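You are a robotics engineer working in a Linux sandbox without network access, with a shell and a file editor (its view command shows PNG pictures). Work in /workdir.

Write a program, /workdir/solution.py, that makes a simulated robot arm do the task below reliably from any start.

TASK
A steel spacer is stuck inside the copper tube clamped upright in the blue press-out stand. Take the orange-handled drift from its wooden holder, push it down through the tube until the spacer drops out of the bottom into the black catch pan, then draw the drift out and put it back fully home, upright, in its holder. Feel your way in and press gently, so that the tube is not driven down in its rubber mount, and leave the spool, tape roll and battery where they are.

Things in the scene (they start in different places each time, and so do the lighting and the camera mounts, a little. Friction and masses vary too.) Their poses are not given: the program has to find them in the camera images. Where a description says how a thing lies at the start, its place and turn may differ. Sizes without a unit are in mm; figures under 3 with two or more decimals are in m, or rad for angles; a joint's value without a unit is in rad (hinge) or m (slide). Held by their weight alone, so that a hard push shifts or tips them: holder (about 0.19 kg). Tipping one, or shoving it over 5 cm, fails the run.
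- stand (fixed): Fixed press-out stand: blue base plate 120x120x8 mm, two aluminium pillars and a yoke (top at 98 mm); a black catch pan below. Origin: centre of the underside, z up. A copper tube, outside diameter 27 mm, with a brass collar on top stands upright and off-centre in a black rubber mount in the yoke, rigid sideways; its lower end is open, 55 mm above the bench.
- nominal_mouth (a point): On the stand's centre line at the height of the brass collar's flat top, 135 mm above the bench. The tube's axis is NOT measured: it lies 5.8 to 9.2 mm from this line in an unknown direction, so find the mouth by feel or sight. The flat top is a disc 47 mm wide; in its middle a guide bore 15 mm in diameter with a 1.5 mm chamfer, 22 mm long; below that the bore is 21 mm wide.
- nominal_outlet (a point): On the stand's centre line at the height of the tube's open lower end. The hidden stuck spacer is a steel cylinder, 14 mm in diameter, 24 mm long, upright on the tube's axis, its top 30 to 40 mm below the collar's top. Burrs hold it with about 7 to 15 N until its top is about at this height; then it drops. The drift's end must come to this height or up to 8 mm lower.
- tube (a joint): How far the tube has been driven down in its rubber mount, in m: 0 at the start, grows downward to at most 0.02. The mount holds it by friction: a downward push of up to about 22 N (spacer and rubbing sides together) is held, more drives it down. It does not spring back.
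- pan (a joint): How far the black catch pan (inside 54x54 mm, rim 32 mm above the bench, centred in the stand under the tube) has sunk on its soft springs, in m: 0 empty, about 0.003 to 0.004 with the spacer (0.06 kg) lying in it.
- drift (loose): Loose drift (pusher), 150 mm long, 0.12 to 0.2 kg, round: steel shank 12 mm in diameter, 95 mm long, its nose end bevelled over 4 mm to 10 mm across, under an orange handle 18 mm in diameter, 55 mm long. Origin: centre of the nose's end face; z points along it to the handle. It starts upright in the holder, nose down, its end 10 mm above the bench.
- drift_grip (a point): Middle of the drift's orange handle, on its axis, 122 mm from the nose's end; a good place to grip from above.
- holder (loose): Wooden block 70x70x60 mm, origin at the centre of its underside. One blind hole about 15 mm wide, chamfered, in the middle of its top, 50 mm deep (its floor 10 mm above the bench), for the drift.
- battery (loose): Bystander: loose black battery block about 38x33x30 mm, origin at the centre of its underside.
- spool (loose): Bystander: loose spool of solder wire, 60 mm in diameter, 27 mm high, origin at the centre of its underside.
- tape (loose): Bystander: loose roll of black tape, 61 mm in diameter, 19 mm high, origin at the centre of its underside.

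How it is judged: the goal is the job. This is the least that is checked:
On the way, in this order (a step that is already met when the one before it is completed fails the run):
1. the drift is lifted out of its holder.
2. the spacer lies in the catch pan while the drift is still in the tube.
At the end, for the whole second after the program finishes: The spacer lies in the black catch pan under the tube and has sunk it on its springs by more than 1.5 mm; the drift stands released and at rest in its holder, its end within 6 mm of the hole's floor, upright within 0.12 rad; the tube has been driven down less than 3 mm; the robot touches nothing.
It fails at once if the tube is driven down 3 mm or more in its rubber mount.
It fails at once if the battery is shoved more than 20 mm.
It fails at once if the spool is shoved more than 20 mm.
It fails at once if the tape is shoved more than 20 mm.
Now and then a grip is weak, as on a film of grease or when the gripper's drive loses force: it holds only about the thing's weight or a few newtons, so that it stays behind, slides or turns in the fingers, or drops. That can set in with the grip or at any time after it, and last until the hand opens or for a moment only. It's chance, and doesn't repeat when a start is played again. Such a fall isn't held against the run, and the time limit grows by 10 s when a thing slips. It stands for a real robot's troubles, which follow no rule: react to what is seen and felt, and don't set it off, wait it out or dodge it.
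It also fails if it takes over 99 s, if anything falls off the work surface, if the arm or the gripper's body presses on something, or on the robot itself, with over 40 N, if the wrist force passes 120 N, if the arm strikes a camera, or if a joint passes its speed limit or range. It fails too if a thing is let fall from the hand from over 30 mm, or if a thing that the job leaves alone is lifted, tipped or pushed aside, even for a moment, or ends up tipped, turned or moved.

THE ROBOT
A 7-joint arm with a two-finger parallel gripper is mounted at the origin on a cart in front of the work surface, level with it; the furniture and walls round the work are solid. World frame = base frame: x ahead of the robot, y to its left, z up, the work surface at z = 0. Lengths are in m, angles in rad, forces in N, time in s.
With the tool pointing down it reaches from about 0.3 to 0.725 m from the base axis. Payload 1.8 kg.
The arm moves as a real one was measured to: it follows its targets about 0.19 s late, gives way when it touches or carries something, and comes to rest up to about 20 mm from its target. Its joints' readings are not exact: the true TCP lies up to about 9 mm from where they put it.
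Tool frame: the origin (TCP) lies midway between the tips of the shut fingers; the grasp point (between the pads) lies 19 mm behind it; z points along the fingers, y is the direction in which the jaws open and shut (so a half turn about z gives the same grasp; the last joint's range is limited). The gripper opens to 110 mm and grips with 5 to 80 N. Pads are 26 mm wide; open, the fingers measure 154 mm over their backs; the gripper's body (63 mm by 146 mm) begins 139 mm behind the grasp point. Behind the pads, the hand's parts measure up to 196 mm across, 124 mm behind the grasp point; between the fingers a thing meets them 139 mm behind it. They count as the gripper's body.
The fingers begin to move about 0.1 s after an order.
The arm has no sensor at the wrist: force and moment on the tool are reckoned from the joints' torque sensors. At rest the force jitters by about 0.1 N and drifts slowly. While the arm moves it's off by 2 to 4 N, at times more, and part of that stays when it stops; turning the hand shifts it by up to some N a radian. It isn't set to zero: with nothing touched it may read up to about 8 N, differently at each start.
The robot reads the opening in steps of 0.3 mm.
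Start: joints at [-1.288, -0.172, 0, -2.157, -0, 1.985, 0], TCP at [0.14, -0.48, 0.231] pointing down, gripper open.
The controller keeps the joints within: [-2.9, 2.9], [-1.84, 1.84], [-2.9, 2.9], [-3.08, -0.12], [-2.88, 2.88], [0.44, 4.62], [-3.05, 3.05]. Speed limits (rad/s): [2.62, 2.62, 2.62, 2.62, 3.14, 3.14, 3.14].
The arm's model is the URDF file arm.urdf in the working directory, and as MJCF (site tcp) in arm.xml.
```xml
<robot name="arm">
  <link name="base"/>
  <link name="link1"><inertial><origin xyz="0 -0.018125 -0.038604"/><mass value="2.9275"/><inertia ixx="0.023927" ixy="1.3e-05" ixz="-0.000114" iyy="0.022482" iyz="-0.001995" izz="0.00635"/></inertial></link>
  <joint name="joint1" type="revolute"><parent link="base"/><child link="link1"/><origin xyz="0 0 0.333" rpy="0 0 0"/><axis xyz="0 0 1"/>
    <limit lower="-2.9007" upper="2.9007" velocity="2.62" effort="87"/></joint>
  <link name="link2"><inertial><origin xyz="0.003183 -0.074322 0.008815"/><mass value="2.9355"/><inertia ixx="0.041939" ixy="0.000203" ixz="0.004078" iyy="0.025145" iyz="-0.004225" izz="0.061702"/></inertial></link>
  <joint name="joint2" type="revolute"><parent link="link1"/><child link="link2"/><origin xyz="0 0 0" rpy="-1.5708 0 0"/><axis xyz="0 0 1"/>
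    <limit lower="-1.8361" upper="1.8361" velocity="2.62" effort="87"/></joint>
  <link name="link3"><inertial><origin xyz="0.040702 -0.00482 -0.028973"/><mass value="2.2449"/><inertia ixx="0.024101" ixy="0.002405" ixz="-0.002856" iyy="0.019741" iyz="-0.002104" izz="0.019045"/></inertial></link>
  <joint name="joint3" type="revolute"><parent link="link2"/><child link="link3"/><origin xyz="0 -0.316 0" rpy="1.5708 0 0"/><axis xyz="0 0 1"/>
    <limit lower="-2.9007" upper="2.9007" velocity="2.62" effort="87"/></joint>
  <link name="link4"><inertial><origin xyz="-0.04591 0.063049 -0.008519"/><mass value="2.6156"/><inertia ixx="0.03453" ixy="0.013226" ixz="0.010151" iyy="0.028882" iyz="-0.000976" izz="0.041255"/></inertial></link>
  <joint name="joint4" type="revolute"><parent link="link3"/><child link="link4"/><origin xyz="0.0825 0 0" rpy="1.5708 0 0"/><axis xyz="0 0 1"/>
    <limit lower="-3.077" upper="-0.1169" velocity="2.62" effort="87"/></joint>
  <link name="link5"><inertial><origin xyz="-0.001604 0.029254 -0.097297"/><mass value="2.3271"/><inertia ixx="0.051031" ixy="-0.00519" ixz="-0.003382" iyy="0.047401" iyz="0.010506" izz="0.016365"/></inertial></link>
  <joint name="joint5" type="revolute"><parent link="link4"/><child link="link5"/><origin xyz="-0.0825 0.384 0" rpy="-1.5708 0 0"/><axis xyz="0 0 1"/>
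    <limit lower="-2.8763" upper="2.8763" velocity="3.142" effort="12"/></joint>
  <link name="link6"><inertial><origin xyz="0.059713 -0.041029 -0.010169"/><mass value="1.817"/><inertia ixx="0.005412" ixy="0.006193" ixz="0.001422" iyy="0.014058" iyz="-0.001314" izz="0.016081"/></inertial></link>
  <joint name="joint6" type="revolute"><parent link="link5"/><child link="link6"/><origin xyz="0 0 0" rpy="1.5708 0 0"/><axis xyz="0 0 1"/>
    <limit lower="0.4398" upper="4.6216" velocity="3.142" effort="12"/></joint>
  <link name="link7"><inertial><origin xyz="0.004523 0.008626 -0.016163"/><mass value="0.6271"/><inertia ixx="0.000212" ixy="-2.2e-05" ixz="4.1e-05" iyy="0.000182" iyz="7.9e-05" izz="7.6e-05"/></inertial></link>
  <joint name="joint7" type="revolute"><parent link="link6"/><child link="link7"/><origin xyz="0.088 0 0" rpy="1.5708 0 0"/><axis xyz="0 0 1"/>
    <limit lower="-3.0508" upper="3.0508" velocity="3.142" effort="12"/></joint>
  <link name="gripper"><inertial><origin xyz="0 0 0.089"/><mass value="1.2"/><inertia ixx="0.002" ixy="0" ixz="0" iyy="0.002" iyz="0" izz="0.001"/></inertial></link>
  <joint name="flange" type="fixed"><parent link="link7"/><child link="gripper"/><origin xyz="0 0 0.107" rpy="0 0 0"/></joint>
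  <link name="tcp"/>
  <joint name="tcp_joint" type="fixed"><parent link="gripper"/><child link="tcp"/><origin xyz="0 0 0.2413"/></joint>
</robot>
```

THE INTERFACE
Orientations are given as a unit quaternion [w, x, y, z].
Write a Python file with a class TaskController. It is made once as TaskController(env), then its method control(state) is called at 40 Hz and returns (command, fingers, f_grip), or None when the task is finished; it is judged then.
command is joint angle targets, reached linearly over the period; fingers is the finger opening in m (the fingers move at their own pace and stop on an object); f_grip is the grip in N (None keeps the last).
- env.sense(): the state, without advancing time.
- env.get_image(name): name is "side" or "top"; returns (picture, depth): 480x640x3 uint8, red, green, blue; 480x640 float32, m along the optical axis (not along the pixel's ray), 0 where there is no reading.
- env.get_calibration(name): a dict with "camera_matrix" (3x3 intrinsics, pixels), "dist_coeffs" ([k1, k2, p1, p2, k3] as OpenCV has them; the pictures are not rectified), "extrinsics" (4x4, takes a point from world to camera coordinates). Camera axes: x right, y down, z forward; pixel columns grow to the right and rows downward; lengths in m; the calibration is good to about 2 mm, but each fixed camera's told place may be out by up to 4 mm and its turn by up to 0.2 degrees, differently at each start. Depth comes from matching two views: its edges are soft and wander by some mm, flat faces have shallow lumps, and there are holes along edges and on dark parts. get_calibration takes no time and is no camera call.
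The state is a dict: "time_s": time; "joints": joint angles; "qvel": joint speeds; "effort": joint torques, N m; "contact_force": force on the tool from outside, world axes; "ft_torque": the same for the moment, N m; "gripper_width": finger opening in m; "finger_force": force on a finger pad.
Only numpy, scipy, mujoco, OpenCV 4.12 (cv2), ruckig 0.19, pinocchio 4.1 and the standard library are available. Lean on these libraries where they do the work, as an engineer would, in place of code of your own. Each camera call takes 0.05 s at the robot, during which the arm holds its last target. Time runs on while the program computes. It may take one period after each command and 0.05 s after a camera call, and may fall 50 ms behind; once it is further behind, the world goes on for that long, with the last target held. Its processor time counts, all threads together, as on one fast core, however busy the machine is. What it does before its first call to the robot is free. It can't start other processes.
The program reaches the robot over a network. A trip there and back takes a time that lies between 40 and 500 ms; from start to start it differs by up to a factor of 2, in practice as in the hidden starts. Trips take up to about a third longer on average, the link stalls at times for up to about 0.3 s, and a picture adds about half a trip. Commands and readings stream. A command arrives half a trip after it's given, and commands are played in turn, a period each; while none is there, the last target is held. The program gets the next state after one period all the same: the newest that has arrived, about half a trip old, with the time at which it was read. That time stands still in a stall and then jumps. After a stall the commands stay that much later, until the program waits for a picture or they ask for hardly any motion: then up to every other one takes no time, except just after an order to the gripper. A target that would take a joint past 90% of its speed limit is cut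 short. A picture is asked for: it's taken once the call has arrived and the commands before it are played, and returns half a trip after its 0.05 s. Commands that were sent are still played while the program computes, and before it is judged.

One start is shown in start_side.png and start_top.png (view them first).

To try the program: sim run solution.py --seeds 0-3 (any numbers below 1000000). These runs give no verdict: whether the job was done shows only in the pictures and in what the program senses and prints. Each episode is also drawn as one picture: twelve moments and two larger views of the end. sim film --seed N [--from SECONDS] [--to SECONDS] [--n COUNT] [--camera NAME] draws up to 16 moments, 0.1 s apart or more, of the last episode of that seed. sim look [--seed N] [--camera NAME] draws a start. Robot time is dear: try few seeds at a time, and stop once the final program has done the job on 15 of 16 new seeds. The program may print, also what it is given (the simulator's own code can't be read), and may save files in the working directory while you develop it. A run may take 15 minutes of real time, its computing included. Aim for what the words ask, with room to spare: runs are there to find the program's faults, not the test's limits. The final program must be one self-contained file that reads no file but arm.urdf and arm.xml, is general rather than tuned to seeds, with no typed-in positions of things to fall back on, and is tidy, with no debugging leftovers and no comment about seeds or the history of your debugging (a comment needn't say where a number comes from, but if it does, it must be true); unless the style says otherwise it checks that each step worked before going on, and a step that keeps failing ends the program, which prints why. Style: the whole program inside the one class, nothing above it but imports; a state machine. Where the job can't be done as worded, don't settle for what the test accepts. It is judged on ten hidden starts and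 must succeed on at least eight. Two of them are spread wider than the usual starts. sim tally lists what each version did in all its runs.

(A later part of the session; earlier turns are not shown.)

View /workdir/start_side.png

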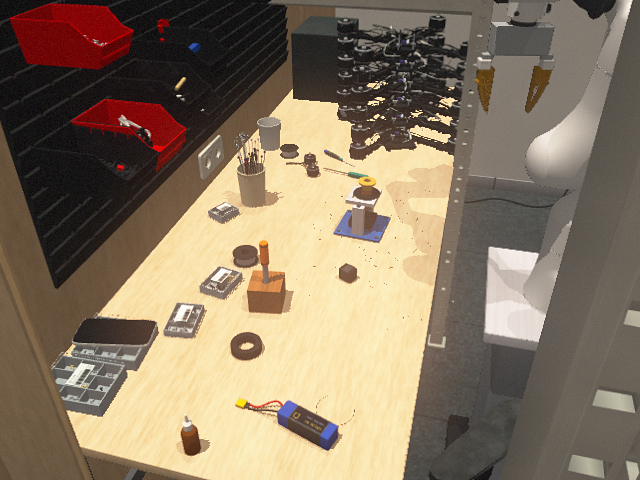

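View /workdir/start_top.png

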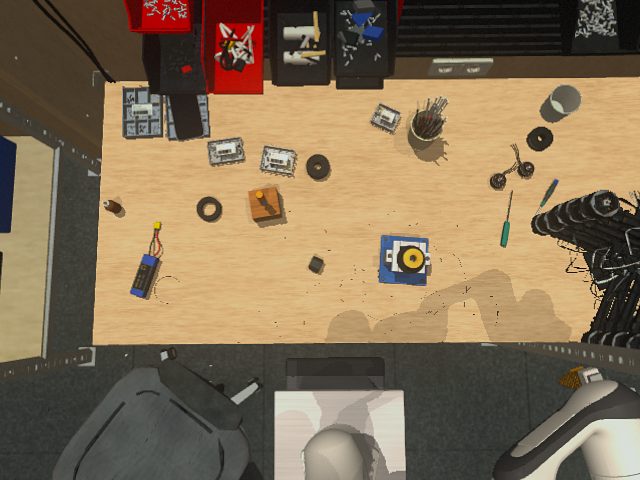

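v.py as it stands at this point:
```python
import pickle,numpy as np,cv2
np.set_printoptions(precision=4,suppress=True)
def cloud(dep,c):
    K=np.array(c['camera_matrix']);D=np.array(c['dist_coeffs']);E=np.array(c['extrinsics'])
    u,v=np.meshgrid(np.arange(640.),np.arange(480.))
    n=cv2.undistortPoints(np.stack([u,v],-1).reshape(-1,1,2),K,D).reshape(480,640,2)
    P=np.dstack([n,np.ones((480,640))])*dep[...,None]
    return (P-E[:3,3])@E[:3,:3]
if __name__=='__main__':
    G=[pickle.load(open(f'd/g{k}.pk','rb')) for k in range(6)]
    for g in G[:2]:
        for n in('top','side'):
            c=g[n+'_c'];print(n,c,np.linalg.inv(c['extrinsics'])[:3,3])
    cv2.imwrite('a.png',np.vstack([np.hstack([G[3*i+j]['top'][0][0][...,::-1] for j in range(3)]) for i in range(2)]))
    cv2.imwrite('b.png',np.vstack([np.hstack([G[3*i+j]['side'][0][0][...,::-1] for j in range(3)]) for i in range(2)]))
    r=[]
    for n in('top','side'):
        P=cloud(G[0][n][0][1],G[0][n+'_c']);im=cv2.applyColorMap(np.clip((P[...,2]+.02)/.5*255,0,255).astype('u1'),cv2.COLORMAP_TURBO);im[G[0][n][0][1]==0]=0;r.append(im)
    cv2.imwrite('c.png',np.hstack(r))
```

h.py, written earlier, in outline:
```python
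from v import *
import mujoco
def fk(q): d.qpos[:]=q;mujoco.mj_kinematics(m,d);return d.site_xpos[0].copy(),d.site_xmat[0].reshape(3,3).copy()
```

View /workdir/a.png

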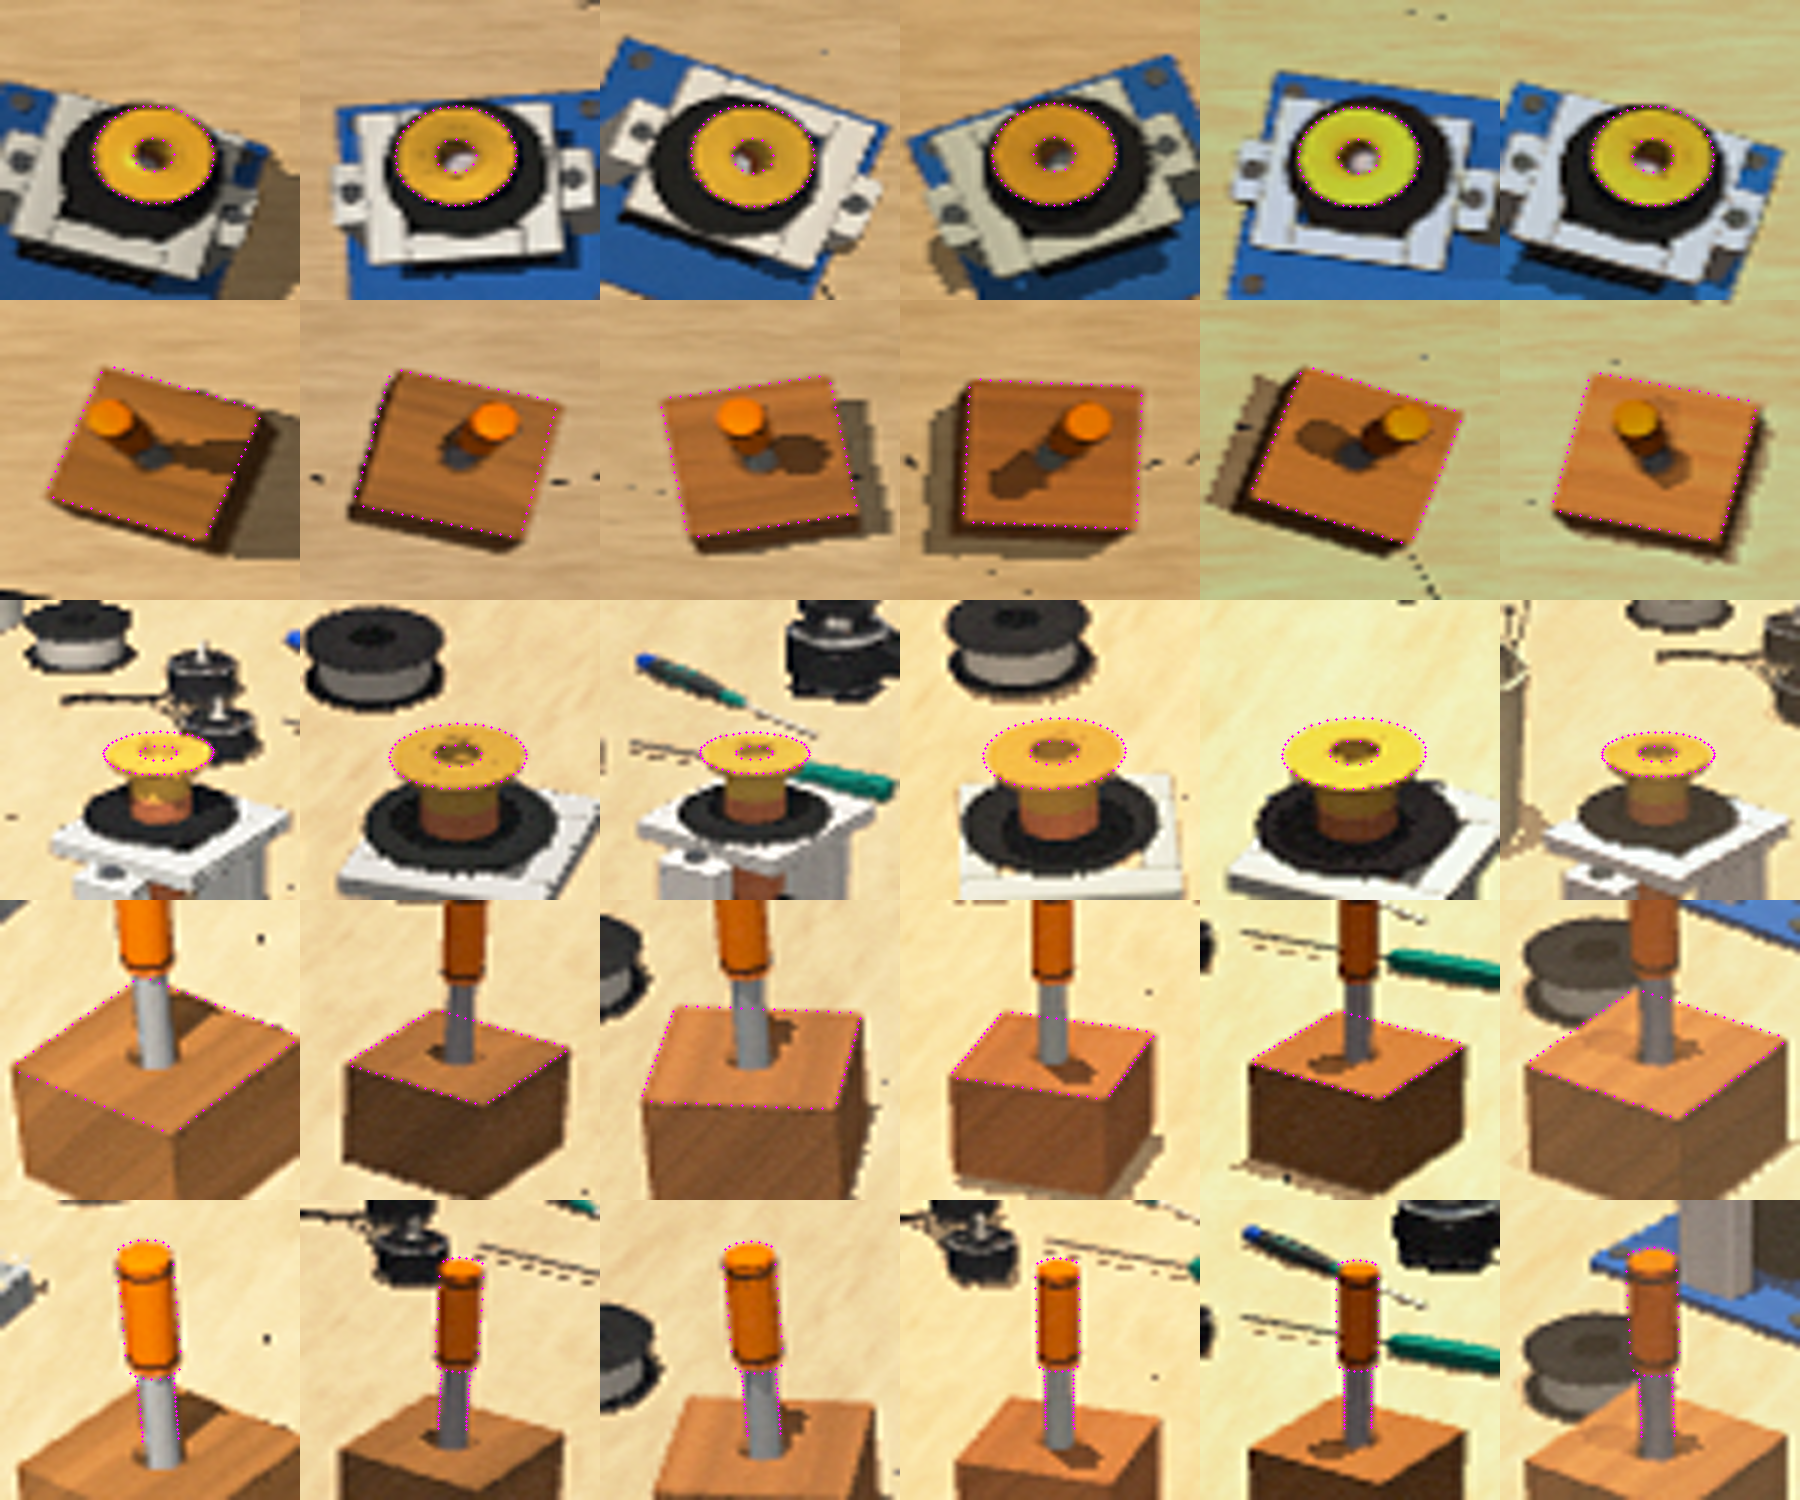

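```bash
cd /workdir; cat solution.py devtail.py > dev.py; sim run dev.py --seeds 0-1
```

```text
seed 0: ran (35.35 s, 0.17 s of it while the program computed)
  peaks (forces smoothed over 0.04 s; joint_speed as a share of its limit): {'wrist_N': 2.98, 'joint_speed': 0.31}
  printed:
    id 37611
seed 1: ran (38.1 s, 0.17 s of it while the program computed)
  peaks (forces smoothed over 0.04 s; joint_speed as a share of its limit): {'wrist_N': 2.0, 'joint_speed': 0.31}
  printed:
    id 13288
seed 0 drawn, picture: /workdir/pics/film_11_0.png
seed 1 drawn, picture: /workdir/pics/film_11_1.png
2 run
```

```bash
cd /workdir; python show.py 37611
```

View /workdir/p.png

View /workdir/pics/film_11_0.png

View /workdir/i.png

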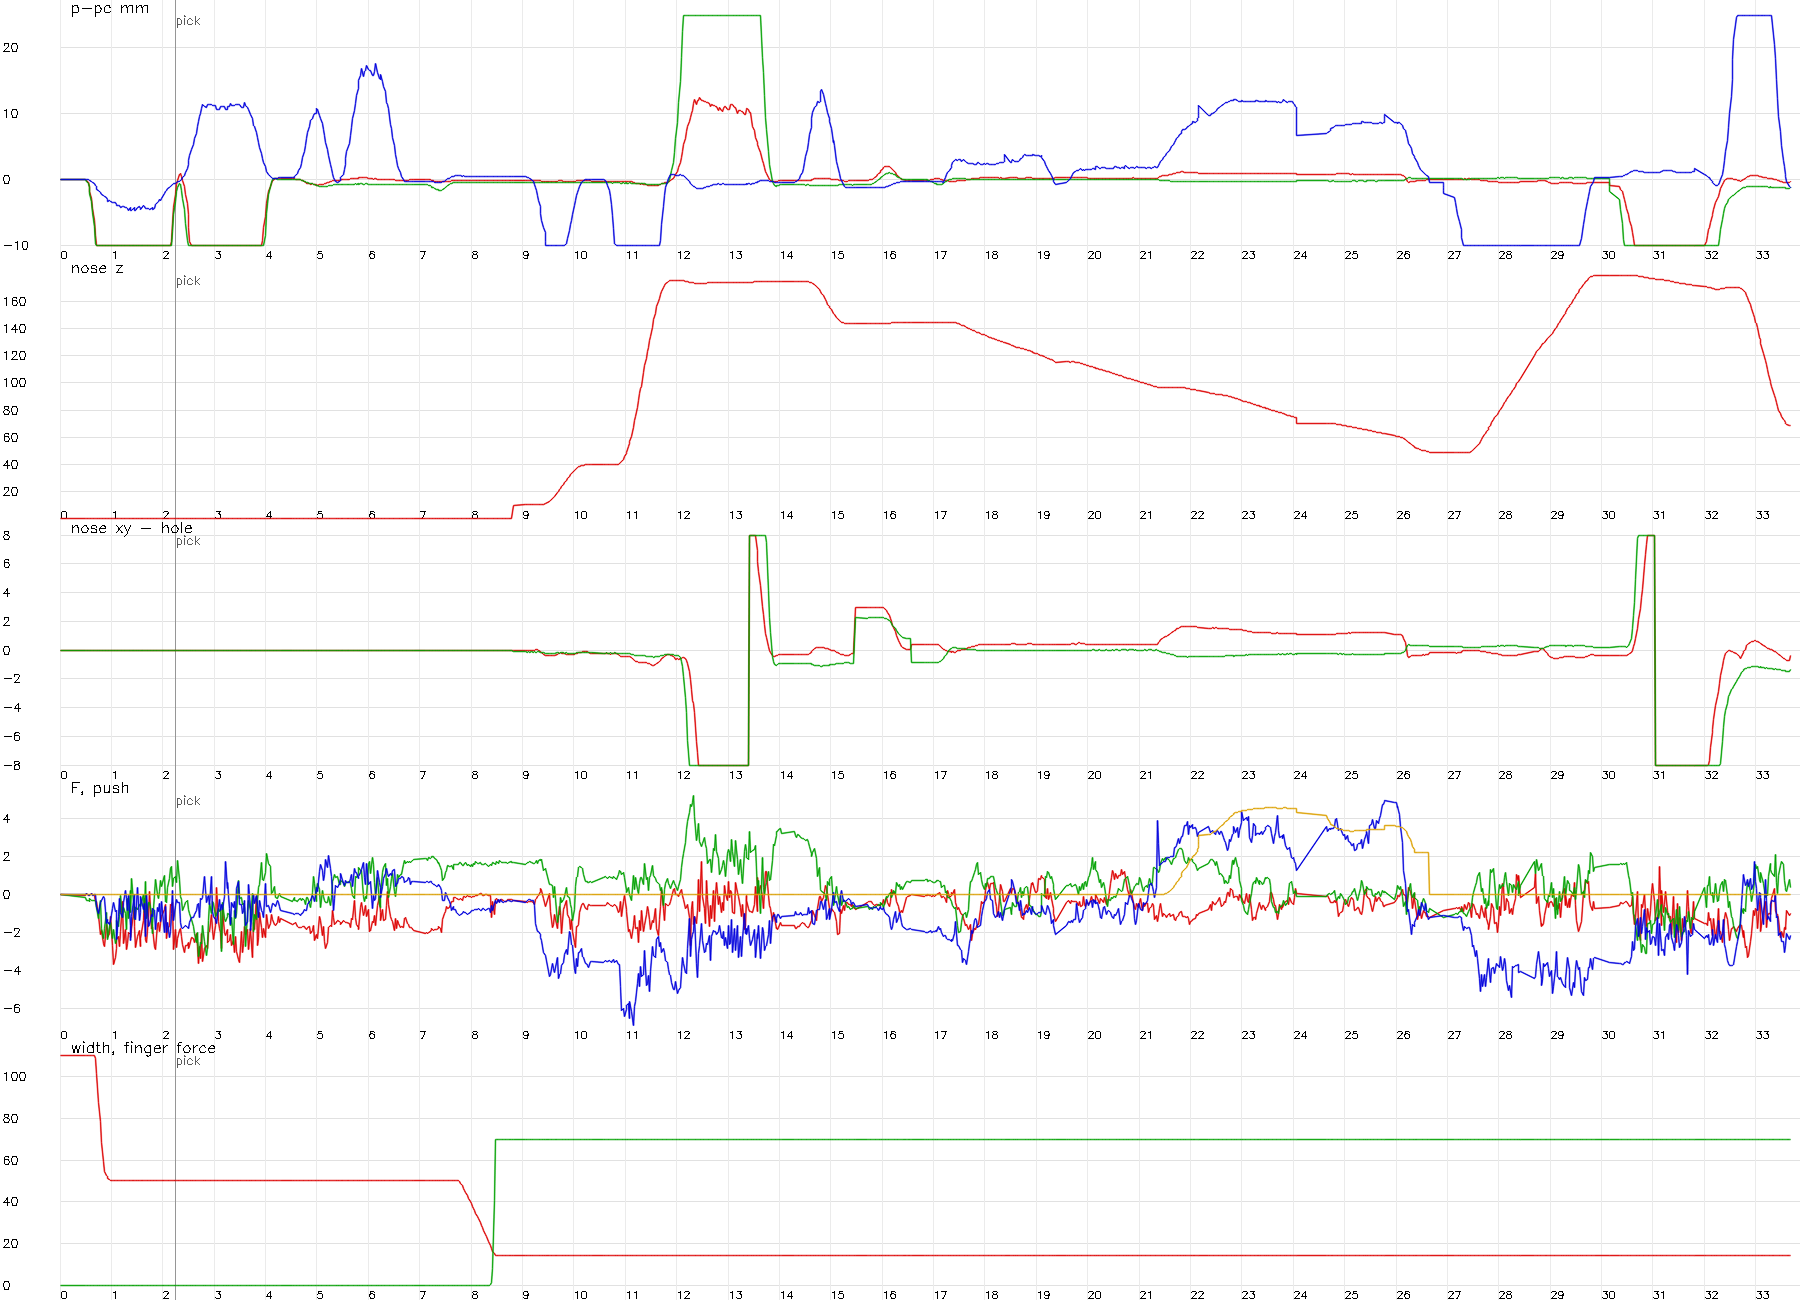

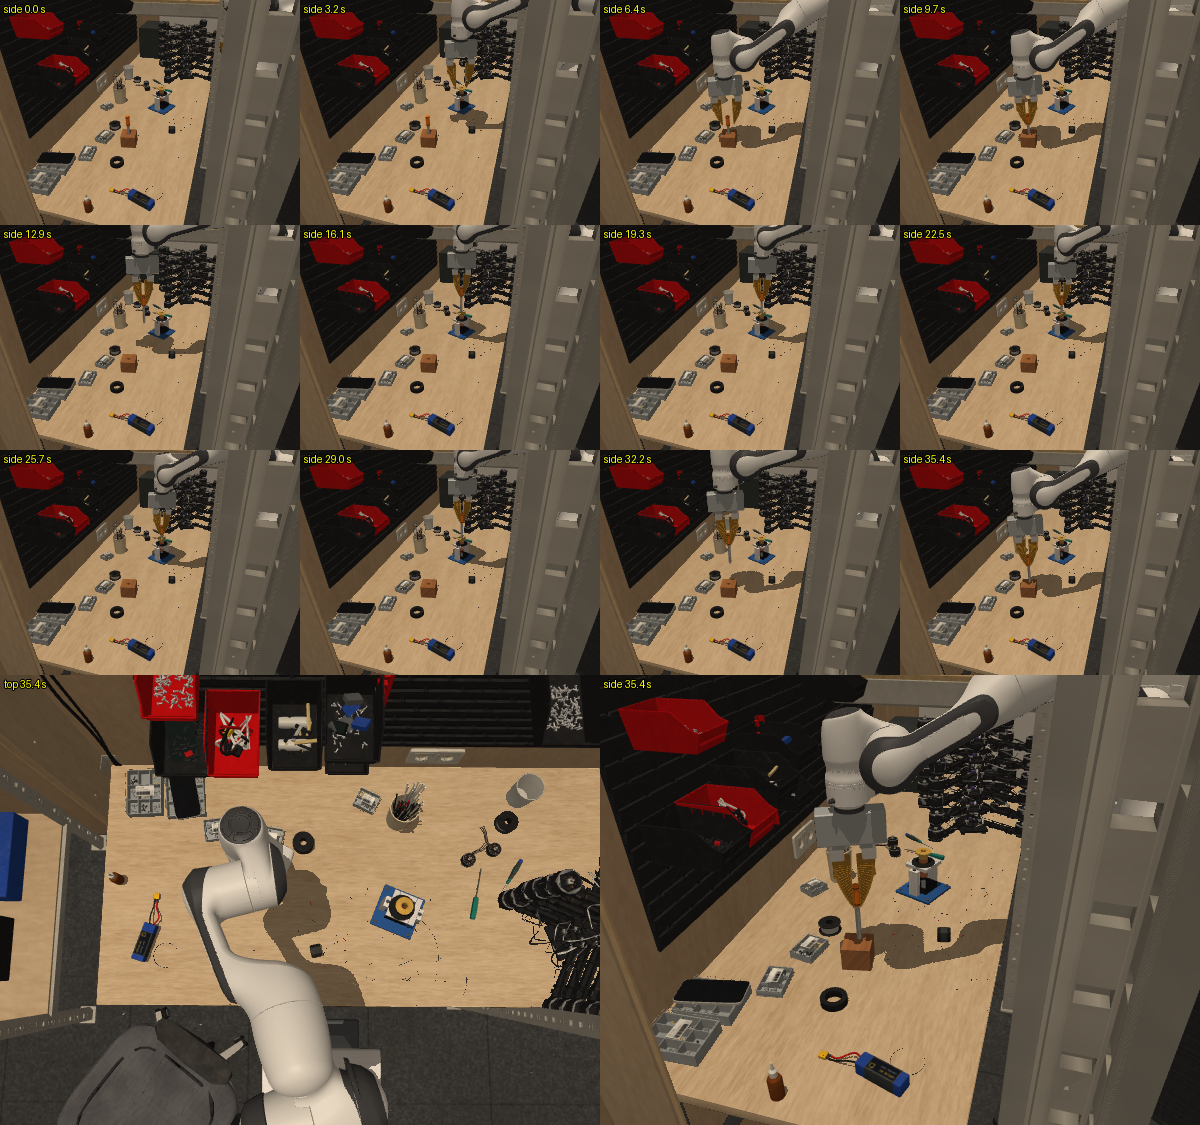

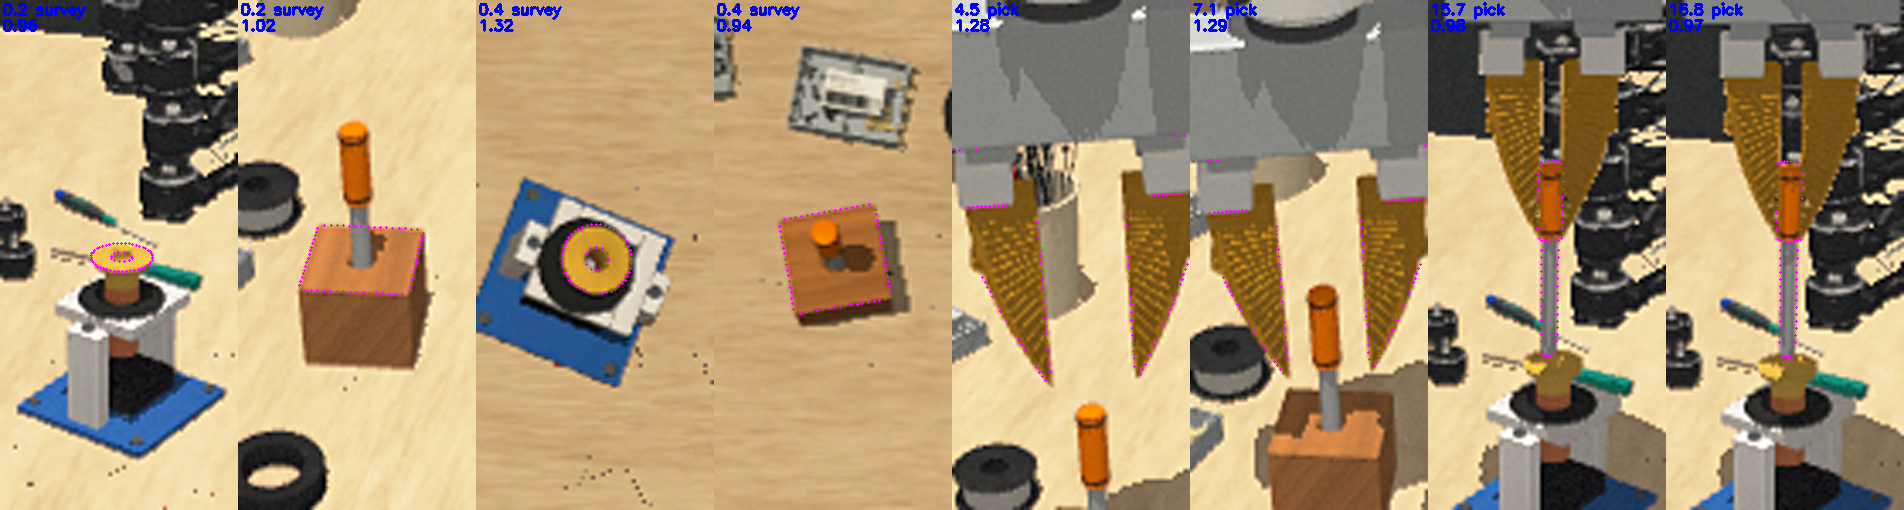

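```bash
cd /workdir; python show.py 13288 15 31
cat > pan.py <<'E'
import sys;from v import *
from h import proj
T=[]
for i in sys.argv[1:]:
    o=pickle.load(open(f'd/r{i}.pk','rb'));S=[p for p in o['pics'] if p['name']=='side'];r=[]
    for p in [S[0]]+S[-5:]:
        u,v=proj(o['mouth']*[1,1,0]+[0,0,.09],o['cal']['side']).astype(int)
        r.append(cv2.resize(p['im'][v-55:v+55,u-30:u+30,::-1],None,fx=5,fy=5,interpolation=cv2.INTER_CUBIC))
    T.append(np.hstack(r))
cv2.imwrite('a.png',np.vstack(T))
E
python pan.py 37611 13288
```

View /workdir/p.png

View /workdir/a.png

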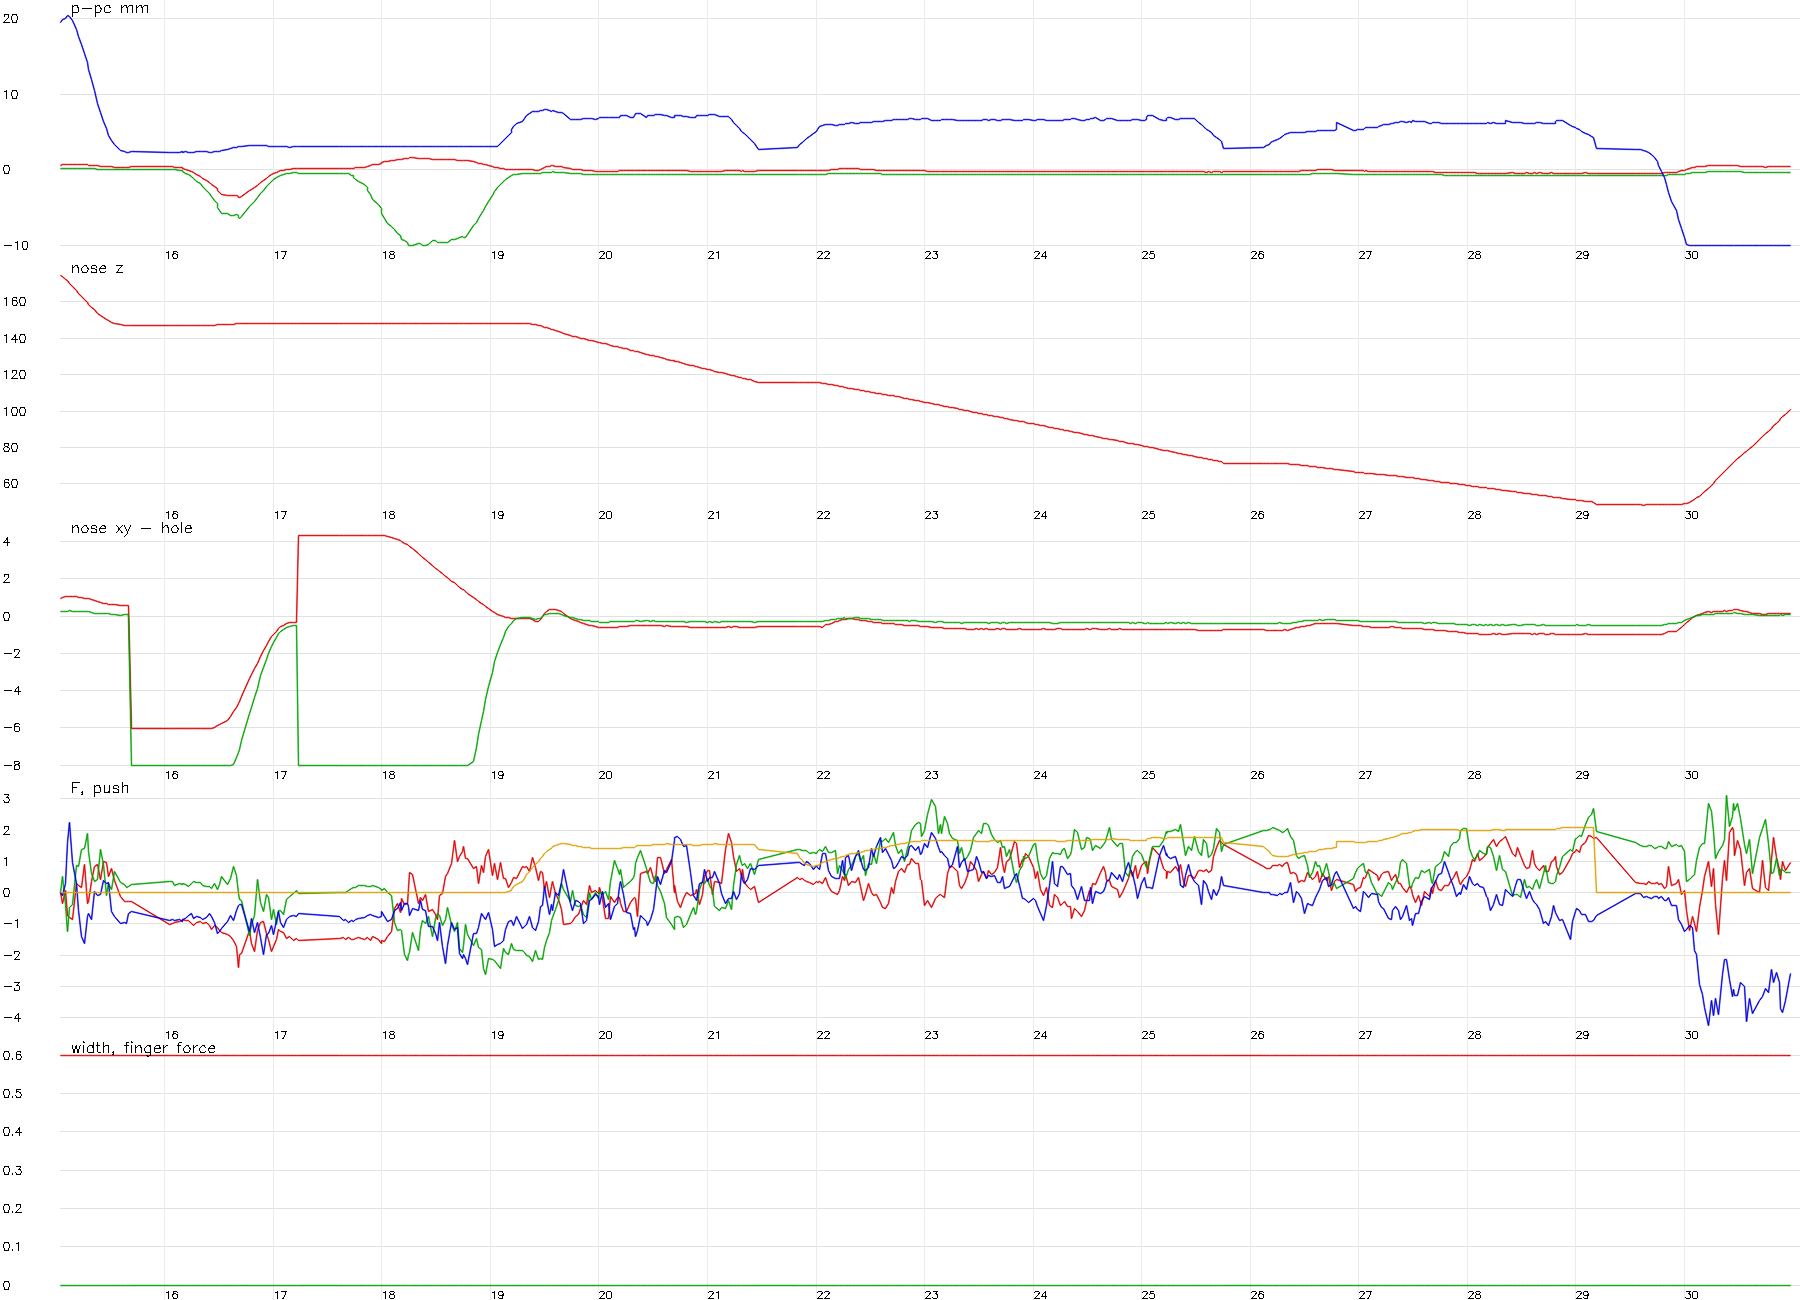

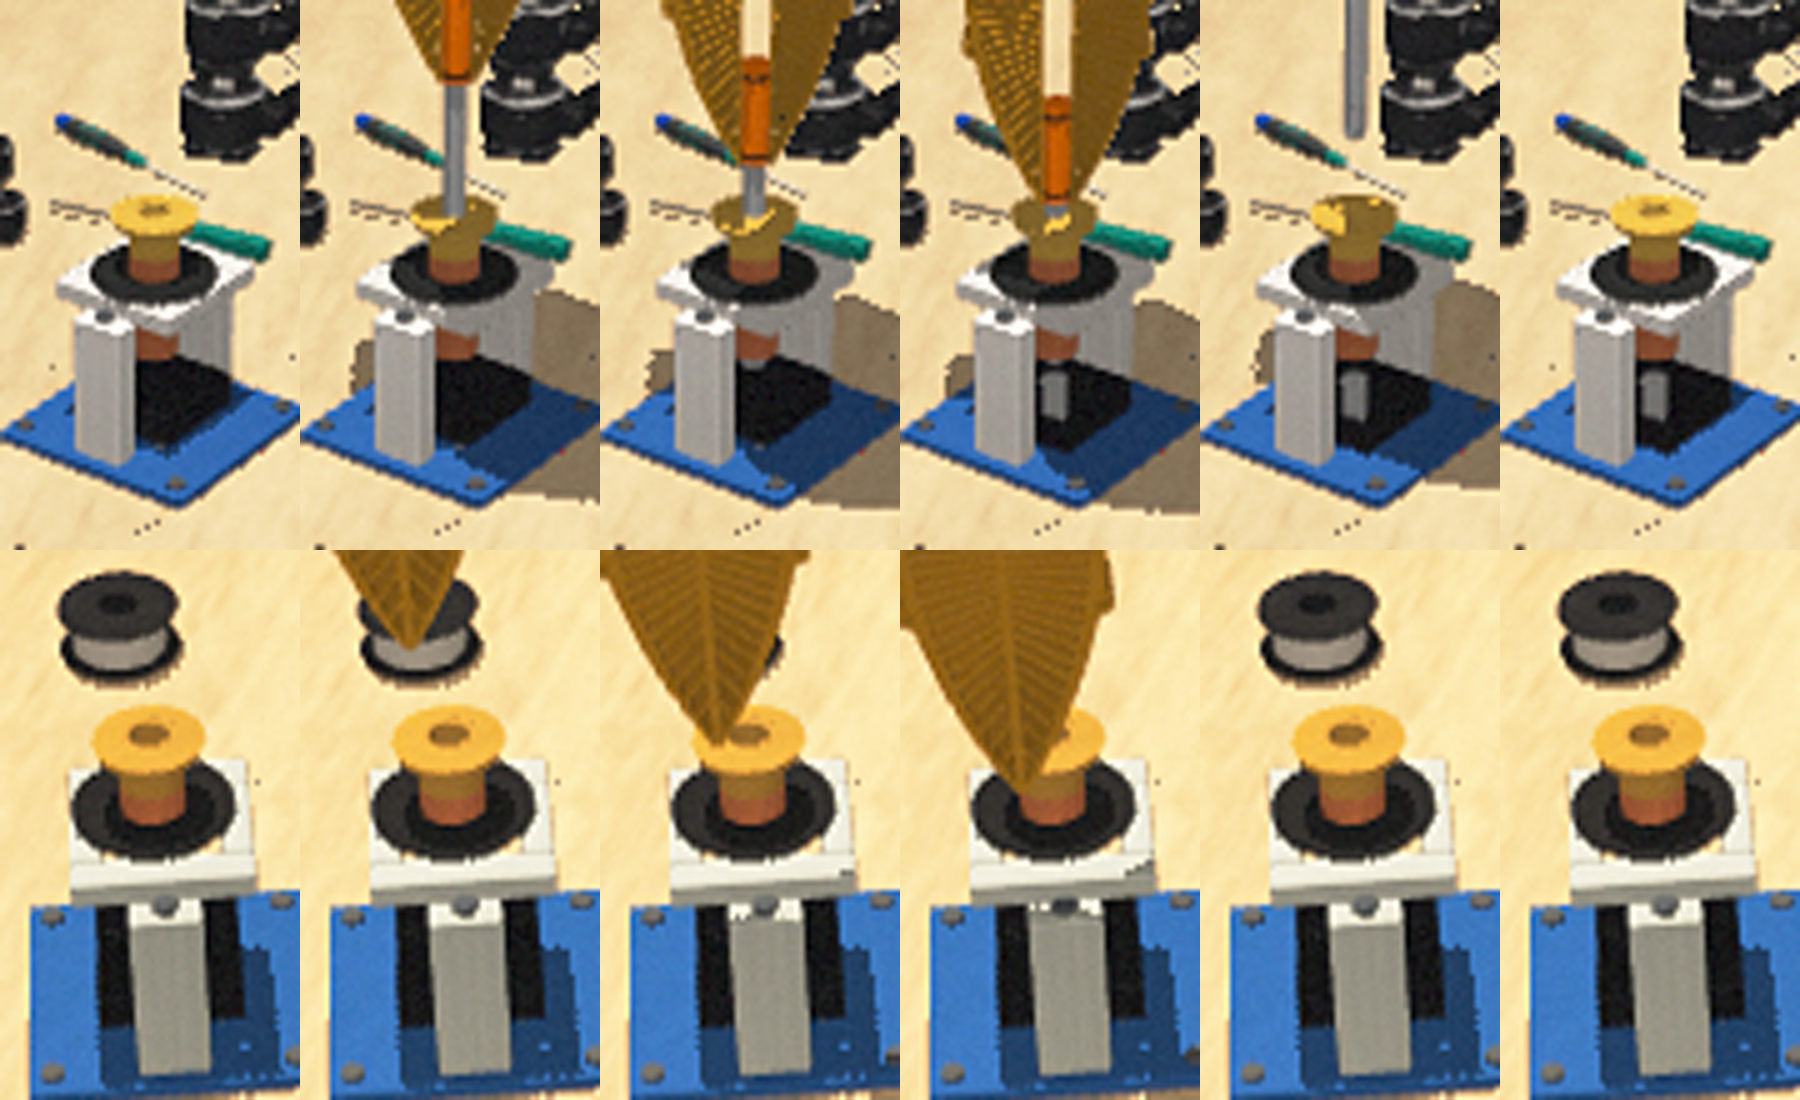

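```bash
cd /workdir; python show.py 13288 0 16; sim film --seed 1 --from 8 --to 14 --n 16 --camera side
```

View /workdir/p.png

View /workdir/pics/film_11_1.png

```text
picture: /workdir/pics/part_0_1.png
```

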